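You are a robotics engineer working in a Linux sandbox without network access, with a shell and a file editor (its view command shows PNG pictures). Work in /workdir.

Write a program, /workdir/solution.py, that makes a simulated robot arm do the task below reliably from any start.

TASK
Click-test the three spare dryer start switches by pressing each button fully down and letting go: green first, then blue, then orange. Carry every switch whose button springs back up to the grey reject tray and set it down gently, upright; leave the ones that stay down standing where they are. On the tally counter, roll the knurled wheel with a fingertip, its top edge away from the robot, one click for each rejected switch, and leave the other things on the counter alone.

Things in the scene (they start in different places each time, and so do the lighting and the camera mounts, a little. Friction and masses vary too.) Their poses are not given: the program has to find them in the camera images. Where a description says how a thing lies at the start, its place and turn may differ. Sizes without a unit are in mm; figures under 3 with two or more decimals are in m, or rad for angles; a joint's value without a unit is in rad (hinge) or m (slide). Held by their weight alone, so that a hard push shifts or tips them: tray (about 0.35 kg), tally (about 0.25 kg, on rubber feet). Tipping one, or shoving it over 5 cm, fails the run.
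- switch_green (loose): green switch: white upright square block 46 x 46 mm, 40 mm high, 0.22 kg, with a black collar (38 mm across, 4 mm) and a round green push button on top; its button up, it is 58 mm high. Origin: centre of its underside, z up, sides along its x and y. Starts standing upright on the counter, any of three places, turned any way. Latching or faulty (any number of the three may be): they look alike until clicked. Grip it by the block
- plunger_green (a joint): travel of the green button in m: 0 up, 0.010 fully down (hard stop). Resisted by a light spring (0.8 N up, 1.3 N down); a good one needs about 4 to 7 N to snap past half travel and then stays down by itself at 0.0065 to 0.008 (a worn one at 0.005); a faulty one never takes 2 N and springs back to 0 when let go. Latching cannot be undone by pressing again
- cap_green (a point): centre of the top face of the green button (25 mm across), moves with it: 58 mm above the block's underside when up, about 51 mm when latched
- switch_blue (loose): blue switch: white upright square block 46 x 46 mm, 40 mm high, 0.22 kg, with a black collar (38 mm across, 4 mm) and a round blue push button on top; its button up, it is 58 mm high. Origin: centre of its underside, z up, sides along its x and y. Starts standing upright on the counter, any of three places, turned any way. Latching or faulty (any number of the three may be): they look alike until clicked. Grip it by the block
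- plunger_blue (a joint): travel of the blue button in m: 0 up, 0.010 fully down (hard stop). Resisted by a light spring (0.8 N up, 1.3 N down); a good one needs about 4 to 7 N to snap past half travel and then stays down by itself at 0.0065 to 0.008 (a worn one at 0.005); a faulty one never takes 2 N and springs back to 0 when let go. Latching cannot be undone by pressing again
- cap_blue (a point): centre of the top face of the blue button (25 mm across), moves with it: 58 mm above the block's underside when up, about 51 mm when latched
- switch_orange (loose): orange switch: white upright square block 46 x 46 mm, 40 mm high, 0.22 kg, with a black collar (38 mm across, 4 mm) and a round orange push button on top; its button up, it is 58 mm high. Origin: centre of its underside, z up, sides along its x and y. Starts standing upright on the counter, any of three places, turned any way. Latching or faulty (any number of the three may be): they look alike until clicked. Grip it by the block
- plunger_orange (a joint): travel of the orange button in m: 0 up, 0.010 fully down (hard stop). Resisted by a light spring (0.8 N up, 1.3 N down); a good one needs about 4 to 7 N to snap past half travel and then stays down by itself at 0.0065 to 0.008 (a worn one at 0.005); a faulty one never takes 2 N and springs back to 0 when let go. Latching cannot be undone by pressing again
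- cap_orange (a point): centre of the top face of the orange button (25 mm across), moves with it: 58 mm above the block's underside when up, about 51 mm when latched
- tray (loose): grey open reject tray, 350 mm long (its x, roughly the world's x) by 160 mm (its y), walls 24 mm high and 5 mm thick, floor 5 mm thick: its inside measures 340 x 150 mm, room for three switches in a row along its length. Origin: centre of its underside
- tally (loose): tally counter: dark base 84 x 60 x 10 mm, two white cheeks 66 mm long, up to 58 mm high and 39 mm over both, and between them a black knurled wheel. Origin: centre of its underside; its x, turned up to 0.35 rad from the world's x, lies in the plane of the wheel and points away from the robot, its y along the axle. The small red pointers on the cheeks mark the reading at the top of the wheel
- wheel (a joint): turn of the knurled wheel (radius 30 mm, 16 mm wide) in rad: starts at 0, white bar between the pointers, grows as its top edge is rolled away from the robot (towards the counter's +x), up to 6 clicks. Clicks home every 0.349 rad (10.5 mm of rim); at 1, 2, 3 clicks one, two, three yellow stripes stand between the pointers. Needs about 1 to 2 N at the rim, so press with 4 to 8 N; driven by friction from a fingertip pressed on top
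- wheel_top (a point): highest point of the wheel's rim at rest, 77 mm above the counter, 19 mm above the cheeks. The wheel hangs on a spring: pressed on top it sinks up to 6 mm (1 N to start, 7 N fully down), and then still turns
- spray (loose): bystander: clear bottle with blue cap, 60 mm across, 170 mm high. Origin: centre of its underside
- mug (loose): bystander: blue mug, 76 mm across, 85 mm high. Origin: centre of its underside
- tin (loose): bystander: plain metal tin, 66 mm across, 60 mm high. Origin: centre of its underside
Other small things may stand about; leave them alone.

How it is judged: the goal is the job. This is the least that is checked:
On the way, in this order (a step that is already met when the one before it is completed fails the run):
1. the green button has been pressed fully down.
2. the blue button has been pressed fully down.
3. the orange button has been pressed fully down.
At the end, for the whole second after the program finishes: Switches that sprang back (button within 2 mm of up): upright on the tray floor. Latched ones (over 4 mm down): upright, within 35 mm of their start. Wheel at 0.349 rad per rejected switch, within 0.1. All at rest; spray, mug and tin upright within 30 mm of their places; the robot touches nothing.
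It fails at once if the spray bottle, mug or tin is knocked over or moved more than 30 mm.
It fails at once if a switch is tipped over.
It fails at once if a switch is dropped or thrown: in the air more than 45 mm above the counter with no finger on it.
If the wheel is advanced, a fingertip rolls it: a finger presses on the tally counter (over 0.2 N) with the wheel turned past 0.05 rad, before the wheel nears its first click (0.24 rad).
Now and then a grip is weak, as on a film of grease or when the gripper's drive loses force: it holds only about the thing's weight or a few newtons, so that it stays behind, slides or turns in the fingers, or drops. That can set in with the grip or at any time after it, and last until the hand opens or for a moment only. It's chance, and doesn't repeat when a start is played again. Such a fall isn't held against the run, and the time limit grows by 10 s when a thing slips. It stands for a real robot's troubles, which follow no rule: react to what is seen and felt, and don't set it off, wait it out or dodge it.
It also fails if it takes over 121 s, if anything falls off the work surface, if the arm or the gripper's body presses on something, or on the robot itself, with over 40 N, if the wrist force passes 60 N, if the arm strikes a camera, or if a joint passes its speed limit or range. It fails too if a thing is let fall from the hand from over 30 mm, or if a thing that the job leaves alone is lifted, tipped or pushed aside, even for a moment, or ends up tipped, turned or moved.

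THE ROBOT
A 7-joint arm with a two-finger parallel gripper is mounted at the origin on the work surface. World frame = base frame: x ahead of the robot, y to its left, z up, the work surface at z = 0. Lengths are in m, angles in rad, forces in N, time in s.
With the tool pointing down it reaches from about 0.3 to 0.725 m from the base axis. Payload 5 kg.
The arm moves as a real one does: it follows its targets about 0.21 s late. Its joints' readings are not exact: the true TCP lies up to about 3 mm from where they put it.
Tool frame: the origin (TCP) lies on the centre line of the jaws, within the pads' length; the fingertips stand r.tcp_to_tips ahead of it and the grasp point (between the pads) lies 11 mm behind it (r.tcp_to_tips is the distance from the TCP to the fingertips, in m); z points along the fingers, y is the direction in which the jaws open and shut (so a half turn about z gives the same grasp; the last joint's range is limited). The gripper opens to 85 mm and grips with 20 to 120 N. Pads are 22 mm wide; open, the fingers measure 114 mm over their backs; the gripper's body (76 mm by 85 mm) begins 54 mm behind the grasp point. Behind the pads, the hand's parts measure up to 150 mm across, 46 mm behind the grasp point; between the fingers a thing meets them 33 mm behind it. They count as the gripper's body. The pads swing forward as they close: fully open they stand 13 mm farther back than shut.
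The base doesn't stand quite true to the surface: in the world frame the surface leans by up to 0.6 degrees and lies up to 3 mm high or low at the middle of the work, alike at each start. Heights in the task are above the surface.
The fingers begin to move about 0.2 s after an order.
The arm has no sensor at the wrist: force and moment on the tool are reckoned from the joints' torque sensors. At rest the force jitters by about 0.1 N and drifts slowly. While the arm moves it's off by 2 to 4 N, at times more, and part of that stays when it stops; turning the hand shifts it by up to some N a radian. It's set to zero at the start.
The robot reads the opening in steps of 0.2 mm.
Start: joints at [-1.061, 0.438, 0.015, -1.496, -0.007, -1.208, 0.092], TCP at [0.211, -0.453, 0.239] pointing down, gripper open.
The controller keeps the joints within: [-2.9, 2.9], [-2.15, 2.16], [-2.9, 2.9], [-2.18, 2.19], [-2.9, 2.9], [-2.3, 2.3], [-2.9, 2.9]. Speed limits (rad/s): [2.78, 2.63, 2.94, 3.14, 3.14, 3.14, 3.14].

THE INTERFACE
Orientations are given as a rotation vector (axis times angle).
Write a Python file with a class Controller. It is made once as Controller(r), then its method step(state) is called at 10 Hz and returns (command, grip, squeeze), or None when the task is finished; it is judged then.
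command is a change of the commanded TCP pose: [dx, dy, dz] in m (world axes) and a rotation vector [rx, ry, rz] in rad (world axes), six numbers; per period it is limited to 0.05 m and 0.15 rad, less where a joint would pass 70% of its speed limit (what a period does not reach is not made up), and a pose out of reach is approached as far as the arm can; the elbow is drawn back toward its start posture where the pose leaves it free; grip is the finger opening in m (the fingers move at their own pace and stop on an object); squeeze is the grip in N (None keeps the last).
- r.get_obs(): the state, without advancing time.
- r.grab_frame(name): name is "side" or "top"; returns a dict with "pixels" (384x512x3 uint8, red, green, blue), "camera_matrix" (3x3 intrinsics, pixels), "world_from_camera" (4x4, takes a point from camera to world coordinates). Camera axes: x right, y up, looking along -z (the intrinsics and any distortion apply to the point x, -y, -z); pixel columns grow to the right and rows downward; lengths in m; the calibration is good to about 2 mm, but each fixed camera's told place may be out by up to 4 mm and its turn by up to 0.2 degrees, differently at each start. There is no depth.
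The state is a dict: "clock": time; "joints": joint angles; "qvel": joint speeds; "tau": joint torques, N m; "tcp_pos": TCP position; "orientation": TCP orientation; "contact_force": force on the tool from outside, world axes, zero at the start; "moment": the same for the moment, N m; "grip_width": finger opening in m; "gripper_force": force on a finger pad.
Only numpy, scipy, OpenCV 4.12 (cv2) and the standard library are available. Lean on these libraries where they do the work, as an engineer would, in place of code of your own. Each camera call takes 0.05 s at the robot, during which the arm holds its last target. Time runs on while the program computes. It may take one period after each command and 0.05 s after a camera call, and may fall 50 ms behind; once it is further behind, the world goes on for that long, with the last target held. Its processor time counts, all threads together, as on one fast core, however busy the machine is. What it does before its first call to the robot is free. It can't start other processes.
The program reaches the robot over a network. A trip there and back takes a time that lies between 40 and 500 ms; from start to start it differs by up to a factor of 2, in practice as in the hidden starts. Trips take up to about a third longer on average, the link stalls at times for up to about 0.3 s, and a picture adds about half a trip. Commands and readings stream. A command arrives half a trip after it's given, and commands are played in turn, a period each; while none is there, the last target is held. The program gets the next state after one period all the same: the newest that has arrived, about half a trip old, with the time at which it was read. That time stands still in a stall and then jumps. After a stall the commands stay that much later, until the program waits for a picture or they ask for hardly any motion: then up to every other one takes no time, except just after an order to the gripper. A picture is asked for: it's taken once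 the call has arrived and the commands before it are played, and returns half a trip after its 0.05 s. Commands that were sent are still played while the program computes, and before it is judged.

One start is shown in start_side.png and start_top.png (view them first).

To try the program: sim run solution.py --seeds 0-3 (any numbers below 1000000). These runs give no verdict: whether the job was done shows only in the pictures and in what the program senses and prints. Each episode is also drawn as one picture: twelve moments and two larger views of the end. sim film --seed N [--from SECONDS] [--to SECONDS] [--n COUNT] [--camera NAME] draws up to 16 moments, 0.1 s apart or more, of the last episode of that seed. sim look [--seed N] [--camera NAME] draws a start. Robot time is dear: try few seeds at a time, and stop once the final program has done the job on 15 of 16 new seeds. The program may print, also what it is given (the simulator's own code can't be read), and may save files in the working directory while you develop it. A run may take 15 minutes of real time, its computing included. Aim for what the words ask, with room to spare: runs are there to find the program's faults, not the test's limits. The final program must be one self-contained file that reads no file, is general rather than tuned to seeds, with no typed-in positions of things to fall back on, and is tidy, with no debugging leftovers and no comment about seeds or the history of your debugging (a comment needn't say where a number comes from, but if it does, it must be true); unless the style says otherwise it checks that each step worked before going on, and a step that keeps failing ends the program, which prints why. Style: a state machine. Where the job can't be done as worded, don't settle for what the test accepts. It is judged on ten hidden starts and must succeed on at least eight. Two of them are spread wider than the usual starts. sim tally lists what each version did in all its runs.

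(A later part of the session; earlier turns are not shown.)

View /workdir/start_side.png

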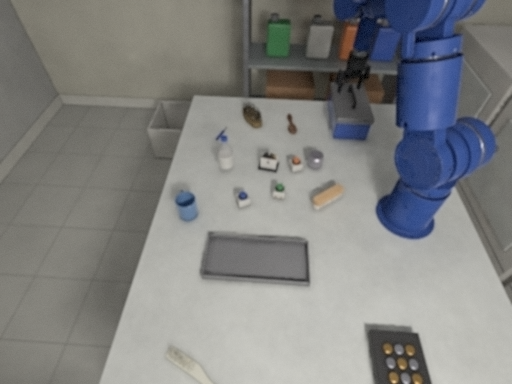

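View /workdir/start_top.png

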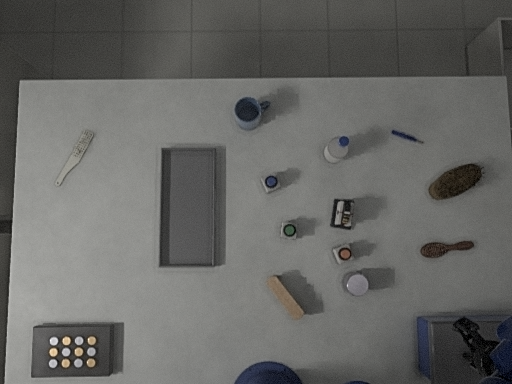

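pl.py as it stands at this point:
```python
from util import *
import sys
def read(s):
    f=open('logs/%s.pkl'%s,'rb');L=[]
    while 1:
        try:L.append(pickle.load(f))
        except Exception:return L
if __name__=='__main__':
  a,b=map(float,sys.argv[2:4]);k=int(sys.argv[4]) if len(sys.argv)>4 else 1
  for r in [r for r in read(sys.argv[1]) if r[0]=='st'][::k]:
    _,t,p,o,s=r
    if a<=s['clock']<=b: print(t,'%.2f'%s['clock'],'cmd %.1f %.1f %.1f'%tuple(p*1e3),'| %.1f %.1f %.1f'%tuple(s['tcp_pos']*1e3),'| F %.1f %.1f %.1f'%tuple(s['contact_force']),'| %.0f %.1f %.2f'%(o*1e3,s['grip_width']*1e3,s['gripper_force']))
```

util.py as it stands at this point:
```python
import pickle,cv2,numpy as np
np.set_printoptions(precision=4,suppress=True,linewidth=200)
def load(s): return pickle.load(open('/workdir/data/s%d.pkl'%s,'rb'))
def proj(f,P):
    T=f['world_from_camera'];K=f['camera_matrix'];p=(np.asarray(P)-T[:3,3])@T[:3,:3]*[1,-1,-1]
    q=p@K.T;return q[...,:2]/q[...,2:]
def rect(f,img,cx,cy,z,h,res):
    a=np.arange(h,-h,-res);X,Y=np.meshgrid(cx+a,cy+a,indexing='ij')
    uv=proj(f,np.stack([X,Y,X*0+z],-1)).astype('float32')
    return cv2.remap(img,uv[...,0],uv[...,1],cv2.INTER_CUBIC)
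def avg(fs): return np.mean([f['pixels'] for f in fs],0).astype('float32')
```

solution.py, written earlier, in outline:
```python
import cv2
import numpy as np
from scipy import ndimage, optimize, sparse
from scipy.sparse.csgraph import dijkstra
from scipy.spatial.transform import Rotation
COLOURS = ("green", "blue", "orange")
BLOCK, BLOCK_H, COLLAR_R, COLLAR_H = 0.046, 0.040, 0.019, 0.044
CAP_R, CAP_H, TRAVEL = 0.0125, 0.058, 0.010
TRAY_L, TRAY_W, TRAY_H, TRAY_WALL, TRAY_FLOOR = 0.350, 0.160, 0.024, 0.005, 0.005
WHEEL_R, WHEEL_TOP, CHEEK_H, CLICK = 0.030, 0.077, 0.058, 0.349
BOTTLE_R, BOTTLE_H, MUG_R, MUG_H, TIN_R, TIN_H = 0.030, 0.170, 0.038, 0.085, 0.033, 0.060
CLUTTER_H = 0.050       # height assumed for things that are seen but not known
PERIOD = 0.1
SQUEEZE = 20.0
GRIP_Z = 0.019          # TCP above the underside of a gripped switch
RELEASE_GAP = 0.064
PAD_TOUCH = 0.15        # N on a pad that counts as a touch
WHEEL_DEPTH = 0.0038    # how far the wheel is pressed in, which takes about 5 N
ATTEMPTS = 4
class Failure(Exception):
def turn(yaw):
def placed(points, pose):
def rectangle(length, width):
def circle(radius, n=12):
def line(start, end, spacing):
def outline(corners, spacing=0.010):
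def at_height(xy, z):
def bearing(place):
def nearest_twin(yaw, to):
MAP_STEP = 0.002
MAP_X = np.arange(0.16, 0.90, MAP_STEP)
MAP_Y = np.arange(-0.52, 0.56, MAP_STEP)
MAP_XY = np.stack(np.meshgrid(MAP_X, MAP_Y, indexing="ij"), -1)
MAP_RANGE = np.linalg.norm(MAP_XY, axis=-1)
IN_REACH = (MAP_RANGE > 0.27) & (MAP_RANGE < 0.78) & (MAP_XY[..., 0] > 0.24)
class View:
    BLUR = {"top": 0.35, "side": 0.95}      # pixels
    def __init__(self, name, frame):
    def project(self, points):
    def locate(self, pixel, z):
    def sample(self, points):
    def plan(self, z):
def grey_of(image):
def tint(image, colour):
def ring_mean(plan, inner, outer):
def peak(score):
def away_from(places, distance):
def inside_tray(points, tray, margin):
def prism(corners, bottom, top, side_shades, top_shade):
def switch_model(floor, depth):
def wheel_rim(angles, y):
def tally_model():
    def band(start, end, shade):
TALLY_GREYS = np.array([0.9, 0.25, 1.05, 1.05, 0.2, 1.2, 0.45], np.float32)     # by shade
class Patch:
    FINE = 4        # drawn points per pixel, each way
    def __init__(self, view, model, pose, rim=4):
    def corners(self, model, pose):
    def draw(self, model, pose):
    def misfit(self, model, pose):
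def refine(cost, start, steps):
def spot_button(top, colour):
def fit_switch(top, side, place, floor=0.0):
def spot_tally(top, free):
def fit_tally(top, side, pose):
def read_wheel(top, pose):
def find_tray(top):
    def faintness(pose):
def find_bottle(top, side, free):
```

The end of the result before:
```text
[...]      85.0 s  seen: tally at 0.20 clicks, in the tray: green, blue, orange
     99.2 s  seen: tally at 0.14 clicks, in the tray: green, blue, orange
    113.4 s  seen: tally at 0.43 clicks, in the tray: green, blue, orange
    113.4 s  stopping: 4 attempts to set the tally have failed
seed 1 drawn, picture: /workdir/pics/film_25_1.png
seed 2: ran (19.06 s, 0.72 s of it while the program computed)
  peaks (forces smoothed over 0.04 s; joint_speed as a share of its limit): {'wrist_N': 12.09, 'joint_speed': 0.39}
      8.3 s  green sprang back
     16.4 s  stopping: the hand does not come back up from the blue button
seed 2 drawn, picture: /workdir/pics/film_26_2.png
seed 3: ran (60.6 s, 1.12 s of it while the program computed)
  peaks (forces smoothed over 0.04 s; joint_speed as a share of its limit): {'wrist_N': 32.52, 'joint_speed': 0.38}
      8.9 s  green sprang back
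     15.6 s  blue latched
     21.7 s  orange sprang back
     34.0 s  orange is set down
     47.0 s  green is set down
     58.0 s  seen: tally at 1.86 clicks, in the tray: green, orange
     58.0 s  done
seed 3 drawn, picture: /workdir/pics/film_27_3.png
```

```bash
cd /workdir; python3 pl.py 1 55 69 2; echo; python3 pl.py 2 10 17 2; echo;  python3 pl.py 3 50 57.5 2; cat > tp.py <<'E'
from util import *
from solution import *
from pl import read
import sys
rows=[]
for s in sys.argv[1:]:
    P=[r for r in read(s) if r[0]=='pic'];row=[]
    vs=[(View('top',P[i][2]),View('side',P[i+1][2])) for i in range(0,len(P)-1,2)]
    sc=Scene(*vs[0]);ta=sc.tally_seen
    for top,side in vs:
        p=fit_tally(top,side,ta);print(s,p,read_wheel(top,p[0]))
        c=top.project(np.array([*ta[:2],.04])).round().astype(int)
        row.append(np.clip(cv2.resize(top.image[c[1]-20:c[1]+20,c[0]-20:c[0]+20],None,fx=9,fy=9,interpolation=cv2.INTER_CUBIC)*180,0,255).astype('uint8')[...,::-1])
    rows+=row
while len(rows)%5: rows.append(rows[0]*0)
cv2.imwrite('pics/m.png',np.vstack([np.hstack(rows[i:i+5]) for i in range(0,len(rows),5)]))
E
python3 tp.py 1 3
```

View /workdir/pics/m.png

```text
roll 55.12 cmd 617.9 -267.8 145.0 | 686.5 -26.9 147.4 | F 2.9 5.7 1.2 | 0 0.0 0.00
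roll 55.32 cmd 586.3 -324.0 145.0 | 672.6 -115.2 147.5 | F 2.5 5.2 -0.5 | 0 0.0 0.00
roll 55.49 cmd 562.1 -359.9 145.0 | 651.7 -188.4 147.5 | F 3.1 5.1 -0.7 | 0 0.0 0.00
roll 55.72 cmd 552.7 -372.6 145.0 | 617.5 -269.5 147.5 | F 1.8 3.4 0.5 | 0 0.0 0.00
roll 55.88 cmd 552.7 -372.6 130.8 | 593.0 -314.0 147.4 | F 0.5 5.7 -0.9 | 0 0.0 0.00
roll 56.12 cmd 552.7 -372.6 104.3 | 563.9 -358.6 147.4 | F 1.4 5.9 -1.1 | 0 0.0 0.00
roll 56.33 cmd 552.7 -372.6 90.1 | 555.2 -371.4 144.8 | F 0.8 4.8 0.1 | 0 0.0 0.00
roll 56.51 cmd 552.7 -372.6 90.1 | 555.2 -374.0 135.8 | F 3.0 5.2 -0.0 | 0 0.0 0.00
roll 56.70 cmd 552.7 -372.6 90.1 | 551.9 -374.6 107.9 | F 1.0 5.0 -0.7 | 0 0.0 0.00
roll 56.90 cmd 552.7 -372.6 89.6 | 551.4 -373.4 92.2 | F -0.1 5.7 0.5 | 0 0.0 0.00
roll 57.12 cmd 552.7 -372.6 88.6 | 553.2 -373.0 91.6 | F 0.9 6.1 -0.6 | 0 0.0 0.00
roll 57.33 cmd 552.7 -372.6 87.8 | 553.1 -373.2 91.6 | F 1.5 6.2 -0.5 | 0 0.0 0.00
roll 57.52 cmd 552.7 -372.6 86.8 | 552.7 -372.8 89.8 | F 0.8 7.1 0.4 | 0 0.0 0.00
roll 57.69 cmd 552.7 -372.6 85.8 | 552.6 -372.8 88.9 | F 2.2 6.5 1.1 | 0 0.0 0.00
roll 57.92 cmd 552.7 -372.6 84.8 | 552.7 -372.8 88.1 | F 1.7 7.0 1.1 | 0 0.0 0.00
roll 58.12 cmd 552.7 -372.6 83.8 | 552.7 -372.8 87.2 | F 0.7 5.8 1.4 | 0 0.0 0.00
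roll 58.33 cmd 552.7 -372.6 82.8 | 552.8 -372.9 86.2 | F 1.3 6.7 0.2 | 0 0.0 0.00
roll 58.52 cmd 552.7 -372.6 81.8 | 552.9 -373.0 85.3 | F 0.7 6.4 -0.4 | 0 0.0 0.00
roll 58.73 cmd 552.7 -372.6 80.8 | 553.0 -373.0 84.4 | F 1.7 5.2 -0.7 | 0 0.0 0.00
roll 58.92 cmd 552.7 -372.6 80.2 | 553.1 -373.2 83.6 | F 1.8 5.4 -0.3 | 0 0.0 0.33
roll 59.12 cmd 552.7 -372.6 80.0 | 553.2 -373.2 82.6 | F 0.9 5.6 1.0 | 0 -0.0 0.76
roll 59.33 cmd 552.7 -372.6 80.0 | 553.0 -373.0 81.3 | F 1.9 4.7 2.5 | 0 0.0 1.28
roll 59.52 cmd 552.7 -372.6 80.0 | 553.0 -373.0 80.7 | F 3.0 4.2 3.1 | 0 0.0 1.53
roll 59.73 cmd 552.7 -372.6 80.0 | 552.9 -372.9 80.6 | F 3.3 4.4 2.8 | 0 0.0 1.57
roll 59.91 cmd 552.7 -372.6 80.0 | 552.8 -372.9 80.4 | F 4.2 4.0 2.7 | 0 0.0 1.59
roll 60.13 cmd 552.7 -372.6 80.0 | 552.6 -372.8 80.3 | F 3.0 3.9 2.8 | 0 0.0 1.67
roll 60.33 cmd 552.7 -372.6 80.0 | 552.5 -372.7 80.2 | F 3.1 3.3 2.8 | 0 0.0 1.70
roll 60.53 cmd 552.7 -372.6 80.0 | 552.5 -372.6 80.1 | F 2.0 3.4 2.7 | 0 0.0 1.77
roll 60.72 cmd 553.6 -372.3 80.0 | 552.4 -372.6 80.1 | F 2.2 3.3 2.8 | 0 0.0 1.81
roll 60.90 cmd 555.8 -371.4 80.0 | 552.3 -372.5 80.0 | F 2.4 3.5 2.7 | 0 0.0 1.81
roll 61.13 cmd 558.9 -370.2 80.0 | 552.5 -372.5 79.9 | F -0.1 2.5 3.5 | 0 0.0 2.01
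roll 61.29 cmd 562.5 -368.8 80.0 | 554.3 -372.6 80.1 | F -0.9 6.2 3.4 | 0 -0.0 2.05
roll 61.52 cmd 566.1 -367.4 80.0 | 557.1 -372.3 80.5 | F -2.4 2.8 4.3 | 0 0.0 1.94
roll 61.73 cmd 569.2 -366.2 80.0 | 558.6 -371.5 80.5 | F -1.0 4.4 4.7 | 0 0.0 1.90
roll 61.91 cmd 571.4 -365.4 80.0 | 561.5 -370.7 80.7 | F -1.2 4.0 4.9 | 0 0.0 1.84
roll 62.10 cmd 572.3 -365.1 80.0 | 566.0 -368.0 80.5 | F -1.0 4.9 3.8 | 0 0.0 1.97
roll 62.33 cmd 572.3 -365.1 80.0 | 569.3 -366.6 80.5 | F -0.5 4.2 4.0 | 0 0.0 1.98
roll 62.50 cmd 572.3 -365.1 80.0 | 571.3 -365.8 80.4 | F -0.6 3.7 3.1 | 0 0.0 1.99
roll 62.73 cmd 572.3 -365.1 83.4 | 572.2 -365.5 80.5 | F -0.4 3.6 3.4 | 0 0.0 1.99
roll 62.92 cmd 572.3 -365.1 88.8 | 572.3 -365.4 80.6 | F -0.1 3.6 2.8 | 0 -0.0 1.95
roll 63.13 cmd 568.5 -366.5 89.8 | 572.1 -365.3 81.0 | F 0.8 2.5 2.1 | 0 0.0 1.68
roll 63.33 cmd 557.6 -370.7 89.8 | 571.4 -364.6 82.2 | F 3.1 2.6 1.2 | 0 0.0 1.15
roll 63.52 cmd 557.6 -370.7 89.8 | 571.9 -364.8 86.5 | F 0.7 4.6 -0.9 | 0 0.0 0.00
roll 63.70 cmd 557.6 -370.7 89.8 | 568.3 -362.8 90.8 | F 1.7 4.4 0.6 | 0 0.0 0.00
roll 63.92 cmd 557.6 -370.7 89.4 | 559.2 -369.8 91.3 | F 0.4 5.4 0.1 | 0 0.0 0.00
roll 64.12 cmd 557.6 -370.7 86.7 | 558.1 -370.7 90.5 | F 1.9 4.9 -0.5 | 0 0.0 0.00
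roll 64.33 cmd 557.6 -370.7 83.1 | 558.2 -370.5 90.2 | F 1.2 3.6 0.4 | 0 0.0 0.00
roll 64.51 cmd 557.6 -370.7 80.4 | 558.1 -371.2 89.8 | F 1.2 3.6 1.6 | 0 0.0 0.00
roll 64.71 cmd 557.6 -370.7 80.0 | 558.5 -372.0 89.1 | F 1.1 5.3 0.7 | 0 0.0 0.00
roll 64.92 cmd 557.6 -370.7 80.0 | 558.8 -371.8 86.2 | F 1.2 5.2 0.7 | 0 0.0 0.00
roll 65.12 cmd 557.6 -370.7 80.0 | 557.2 -371.6 81.1 | F 1.4 6.2 -0.5 | 0 0.0 0.00
roll 65.30 cmd 557.6 -370.7 80.0 | 557.2 -371.8 80.8 | F 2.0 6.1 -0.3 | 0 0.0 0.00
roll 65.53 cmd 557.6 -370.7 80.0 | 557.2 -371.9 80.8 | F 1.8 6.2 -0.4 | 0 0.0 0.00
roll 65.72 cmd 557.6 -370.7 80.0 | 557.3 -371.9 80.8 | F 1.8 6.3 -0.4 | 0 0.0 0.00
roll 65.91 cmd 557.6 -370.7 80.0 | 557.3 -371.8 80.7 | F 1.7 6.2 -0.4 | 0 0.0 0.00
roll 66.13 cmd 557.6 -370.7 80.0 | 557.3 -371.8 80.8 | F 1.7 6.1 -0.5 | 0 0.0 0.00
roll 66.33 cmd 559.2 -370.1 80.0 | 557.3 -371.8 80.7 | F 1.7 6.1 -0.5 | 0 0.0 0.00
roll 66.53 cmd 562.5 -368.8 80.0 | 557.3 -371.5 80.5 | F 0.5 6.0 -0.0 | 0 0.0 0.00
roll 66.72 cmd 565.9 -367.5 80.0 | 557.3 -370.7 79.3 | F 1.4 6.2 -1.3 | 0 0.0 0.00
roll 66.93 cmd 567.4 -366.9 80.0 | 559.7 -369.5 78.8 | F -0.7 4.1 -0.2 | 0 0.0 0.57
roll 67.12 cmd 567.4 -366.9 80.0 | 563.1 -370.3 80.2 | F 0.1 5.0 1.0 | 0 0.0 0.00
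roll 67.33 cmd 567.4 -366.9 80.0 | 566.4 -367.9 80.2 | F -0.9 3.5 0.6 | 0 0.0 0.44
roll 67.52 cmd 567.4 -366.9 83.4 | 567.2 -367.4 80.4 | F -0.2 3.8 -0.5 | 0 0.0 0.33
roll 67.72 cmd 567.4 -366.9 88.8 | 567.3 -367.6 80.6 | F 0.7 4.8 -0.9 | 0 0.0 0.00
inspect 67.92 cmd 567.4 -366.9 94.5 | 567.1 -367.1 80.9 | F 0.9 4.5 -0.3 | 0 0.0 0.00
inspect 68.11 cmd 567.4 -366.9 124.7 | 566.7 -366.1 82.0 | F 1.9 5.3 -0.5 | 0 0.0 0.00
inspect 68.33 cmd 567.4 -366.9 165.1 | 566.4 -366.2 87.3 | F 1.5 5.5 0.3 | 0 0.0 0.00
inspect 68.53 cmd 567.4 -366.9 195.3 | 567.3 -366.0 106.6 | F 1.3 5.1 -0.7 | 0 0.0 0.00
inspect 68.72 cmd 563.9 -369.2 200.0 | 569.5 -364.7 142.0 | F 0.4 5.5 -0.9 | 0 0.0 0.00
inspect 68.92 cmd 538.0 -384.4 204.8 | 571.0 -364.2 178.6 | F 1.4 5.6 0.1 | 0 0.0 0.00

click 10.20 cmd 699.8 -38.9 71.0 | 696.0 -37.4 90.1 | F 0.9 -0.3 -0.0 | 0 0.0 0.00
click 10.43 cmd 699.8 -38.9 71.0 | 698.3 -38.7 79.9 | F 0.6 -1.8 -0.7 | 0 0.0 0.00
click 10.63 cmd 699.8 -38.9 69.4 | 697.5 -39.6 73.2 | F 1.3 -0.6 -0.8 | 0 0.0 0.00
click 10.78 cmd 699.8 -38.9 67.8 | 698.8 -39.5 72.4 | F 1.1 -0.5 0.0 | 0 0.0 0.00
click 11.02 cmd 699.8 -38.9 66.2 | 699.9 -39.3 71.9 | F 0.6 -2.5 -0.2 | 0 0.0 0.00
click 11.18 cmd 699.8 -38.9 64.6 | 700.6 -39.4 71.1 | F 0.9 -0.9 0.1 | 0 0.0 0.00
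click 11.44 cmd 699.8 -38.9 63.0 | 701.7 -39.4 69.7 | F -1.0 -1.6 0.5 | 0 0.0 0.00
click 11.57 cmd 699.8 -38.9 61.4 | 701.2 -39.4 68.2 | F -0.6 -0.2 -1.0 | 0 0.0 0.00
click 11.84 cmd 699.8 -38.9 60.2 | 700.2 -39.3 65.4 | F 1.7 -0.7 1.2 | 0 0.0 0.36
click 12.03 cmd 699.8 -38.9 57.9 | 700.2 -39.2 63.8 | F 2.6 -1.6 1.3 | 0 0.0 0.40
click 12.22 cmd 699.8 -38.9 55.6 | 700.0 -39.2 62.2 | F 1.7 -0.9 0.8 | 0 0.0 0.44
click 12.41 cmd 699.8 -38.9 55.2 | 700.0 -39.2 60.8 | F 1.6 -1.2 1.0 | 0 0.0 0.47
click 12.62 cmd 699.8 -38.9 55.2 | 700.0 -39.2 58.7 | F 0.2 -1.2 1.2 | 0 0.0 0.54
click 12.82 cmd 699.8 -38.9 55.2 | 699.9 -39.2 56.5 | F 0.3 -1.1 1.6 | 0 0.0 0.58
click 13.03 cmd 699.8 -38.9 56.5 | 699.9 -39.2 55.9 | F -0.4 -0.9 3.9 | 0 0.0 1.88
click 13.22 cmd 699.8 -38.9 62.6 | 699.9 -39.2 55.8 | F -1.0 -0.9 6.5 | 0 0.0 3.07
click 13.44 cmd 699.8 -38.9 64.0 | 699.9 -39.2 55.8 | F -1.5 -1.0 8.0 | 0 0.0 3.74
click 13.56 cmd 699.8 -38.9 64.0 | 699.9 -39.2 55.7 | F -2.5 -1.2 8.3 | 0 0.0 3.93
click 13.81 cmd 699.8 -38.9 64.0 | 699.9 -39.1 55.7 | F 0.7 -2.9 8.8 | 0 0.0 4.50
click 14.00 cmd 699.8 -38.9 64.0 | 699.1 -38.9 55.7 | F 2.9 -2.0 8.8 | 0 0.0 4.94
click 14.23 cmd 699.8 -38.9 64.0 | 698.9 -38.8 55.7 | F 3.8 -1.9 9.6 | 0 0.0 5.31
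click 14.40 cmd 699.8 -38.9 64.0 | 698.8 -38.8 55.6 | F 3.2 -0.8 10.1 | 0 0.0 5.35
click 14.64 cmd 699.8 -38.9 64.0 | 698.8 -38.8 55.6 | F 3.2 -1.4 9.8 | 0 0.0 5.29
click 14.83 cmd 699.8 -38.9 64.0 | 698.9 -38.8 55.6 | F 2.7 -1.9 9.5 | 0 0.0 5.25
click 15.03 cmd 699.8 -38.9 64.0 | 698.9 -38.8 55.6 | F 2.2 -2.0 9.6 | 0 0.0 5.21
click 15.23 cmd 699.8 -38.9 64.0 | 698.9 -38.8 55.6 | F 1.8 -2.3 9.7 | 0 0.0 5.18
click 15.44 cmd 699.8 -38.9 64.0 | 698.9 -38.7 55.7 | F 1.8 -2.4 9.8 | 0 0.0 5.15
click 15.62 cmd 699.8 -38.9 64.0 | 698.9 -38.8 55.6 | F 1.1 0.9 10.3 | 0 0.0 5.43
click 15.82 cmd 699.8 -38.9 64.0 | 698.9 -38.8 55.6 | F 0.2 0.4 11.3 | 0 0.0 5.91
click 16.02 cmd 699.8 -38.9 64.0 | 698.9 -38.8 55.6 | F 0.0 0.0 11.8 | 0 0.0 6.00
click 16.22 cmd 699.8 -38.9 64.0 | 699.0 -38.8 55.8 | F -0.7 -0.9 5.0 | 0 0.0 2.34
withdraw 16.43 cmd 699.8 -38.9 67.7 | 698.0 -38.7 57.8 | F 1.7 0.3 -0.3 | 0 0.0 0.47
withdraw 16.64 cmd 699.8 -38.9 87.3 | 698.5 -38.9 62.4 | F -1.4 -0.4 0.0 | 0 -0.0 0.38
withdraw 16.76 cmd 699.8 -38.9 100.0 | 699.4 -39.1 63.6 | F -1.1 -2.1 -0.5 | 0 -0.0 0.37

roll 50.00 cmd 448.3 -342.1 93.8 | 472.9 -310.7 120.3 | F -1.1 0.4 -2.3 | 0 0.0 0.00
roll 50.21 cmd 448.3 -342.1 89.9 | 455.6 -336.8 120.3 | F -1.1 0.1 -0.8 | 0 0.0 0.00
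roll 50.41 cmd 448.3 -342.1 89.9 | 448.4 -344.0 113.2 | F -0.1 -1.2 -1.2 | 0 0.0 0.00
roll 50.56 cmd 448.3 -342.1 89.9 | 448.8 -341.7 100.3 | F -0.8 -0.6 -0.2 | 0 0.0 0.00
roll 50.79 cmd 448.3 -342.1 89.3 | 448.0 -341.9 90.7 | F -1.0 0.3 -1.0 | 0 0.0 0.00
roll 51.00 cmd 448.3 -342.1 88.3 | 447.6 -342.0 88.5 | F -1.0 -0.9 -1.5 | 0 0.0 0.00
roll 51.21 cmd 448.3 -342.1 87.3 | 447.3 -341.7 87.2 | F -0.8 -0.6 -0.6 | 0 0.0 0.00
roll 51.40 cmd 448.3 -342.1 86.3 | 448.2 -342.3 89.1 | F -1.2 0.5 -2.0 | 0 0.0 0.00
roll 51.61 cmd 448.3 -342.1 85.3 | 448.4 -342.4 88.8 | F -1.3 0.2 -3.2 | 0 0.0 0.00
roll 51.79 cmd 448.3 -342.1 84.3 | 448.3 -342.4 87.8 | F -1.5 0.1 -2.2 | 0 0.0 0.00
roll 51.97 cmd 448.3 -342.1 83.3 | 448.4 -342.4 87.1 | F -1.5 -0.6 -2.0 | 0 0.0 0.00
roll 52.12 cmd 448.3 -342.1 82.5 | 448.4 -342.5 86.3 | F -0.9 0.0 -1.8 | 0 0.0 0.00
roll 52.40 cmd 448.3 -342.1 81.5 | 448.4 -342.4 84.9 | F -1.2 -0.1 -1.7 | 0 0.0 0.00
roll 52.61 cmd 448.3 -342.1 80.5 | 448.4 -342.4 83.9 | F -2.4 0.2 -1.6 | 0 0.0 0.00
roll 52.78 cmd 448.3 -342.1 79.8 | 448.4 -342.4 83.2 | F -1.5 -1.5 -0.6 | 0 0.0 0.33
roll 53.01 cmd 448.3 -342.1 79.6 | 448.4 -342.5 82.2 | F -1.5 -1.4 0.7 | 0 0.0 0.80
roll 53.19 cmd 448.3 -342.1 79.6 | 448.5 -342.5 81.4 | F -1.5 -0.8 0.5 | 0 0.0 1.18
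roll 53.39 cmd 448.3 -342.1 79.6 | 448.5 -342.5 80.6 | F -1.0 0.9 1.6 | 0 0.0 1.55
roll 53.61 cmd 448.5 -342.2 79.6 | 448.4 -342.5 79.9 | F -1.1 -0.5 1.6 | 0 0.0 1.86
roll 53.74 cmd 450.1 -342.8 79.6 | 448.4 -342.4 79.8 | F -0.9 -0.7 2.2 | 0 0.0 1.90
roll 54.02 cmd 452.9 -343.7 79.6 | 448.4 -342.4 80.3 | F -1.5 -0.6 1.5 | 0 0.0 1.67
roll 54.21 cmd 456.4 -345.0 79.6 | 448.6 -342.5 80.1 | F -1.4 -0.7 2.4 | 0 0.0 1.79
roll 54.41 cmd 460.0 -346.3 79.6 | 449.2 -342.6 79.9 | F -2.2 -1.4 3.5 | 0 -0.0 1.90
roll 54.58 cmd 463.5 -347.5 79.6 | 453.8 -344.7 82.0 | F -1.8 0.1 1.6 | 0 0.0 0.81
roll 54.79 cmd 466.2 -348.5 79.6 | 457.2 -345.9 82.5 | F -2.8 -0.4 0.6 | 0 -0.0 0.79
roll 54.99 cmd 467.8 -349.0 79.6 | 459.9 -346.8 80.3 | F -1.6 -1.2 1.4 | 0 -0.0 1.76
roll 55.12 cmd 468.1 -349.1 79.6 | 462.1 -347.5 80.3 | F -0.8 -1.4 1.9 | 0 -0.0 1.79
roll 55.33 cmd 468.1 -349.1 79.6 | 465.0 -348.4 80.2 | F -2.6 -2.1 3.2 | 0 -0.0 1.82
roll 55.62 cmd 468.1 -349.1 80.6 | 467.8 -349.3 80.1 | F -1.8 -1.5 3.3 | 0 -0.0 1.80
roll 55.80 cmd 468.1 -349.1 85.9 | 468.6 -349.6 80.2 | F -1.7 -2.0 3.0 | 0 -0.0 1.76
roll 55.99 cmd 468.1 -349.1 89.4 | 468.3 -349.5 80.1 | F -0.9 -1.3 2.5 | 0 -0.0 1.81
inspect 56.19 cmd 468.1 -349.1 106.7 | 467.7 -349.1 80.0 | F 0.2 -2.2 1.7 | 0 -0.0 1.89
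inspect 56.34 cmd 468.1 -349.1 144.7 | 466.3 -348.1 80.1 | F 1.5 -3.2 -0.2 | 0 -0.0 1.73
inspect 56.60 cmd 468.1 -349.1 182.7 | 467.1 -348.6 88.8 | F 0.3 0.3 -1.7 | 0 0.0 0.00
inspect 56.80 cmd 468.1 -349.1 200.0 | 467.2 -348.8 106.1 | F -0.9 -0.4 -2.7 | 0 0.0 0.00
inspect 57.01 cmd 446.9 -364.3 203.9 | 468.3 -349.5 143.0 | F -0.7 0.4 -1.5 | 0 0.0 0.00
inspect 57.19 cmd 393.3 -396.6 211.6 | 469.1 -350.0 176.9 | F -1.4 -0.3 -0.0 | 0 0.0 0.00
inspect 57.41 cmd 323.9 -427.1 219.4 | 467.7 -351.0 197.6 | F 0.1 0.3 -1.2 | 0 0.0 0.00
1 (array([ 0.5623, -0.3672,  0.3665]), array([ 0.5624, -0.3753])) 0.010000000000000675
1 (array([ 0.5859, -0.3564,  0.3504]), array([ 0.5865, -0.3642])) 0.08000000000000074
1 (array([ 0.6078, -0.3488,  0.2237]), array([ 0.6085, -0.3542])) 0.13000000000000078
1 (array([ 0.54  , -0.3668,  0.825 ]), array([ 0.545 , -0.3145])) -0.7
1 (array([ 0.5332, -0.3552,  0.0965]), array([ 0.5032, -0.3233])) -0.7
3 (array([ 0.4587, -0.3449, -0.3408]), array([ 0.4578, -0.3457])) 6.661338147750939e-16
3 (array([ 0.4589, -0.3447, -0.3401]), array([ 0.4574, -0.3449])) 0.6500000000000012
```

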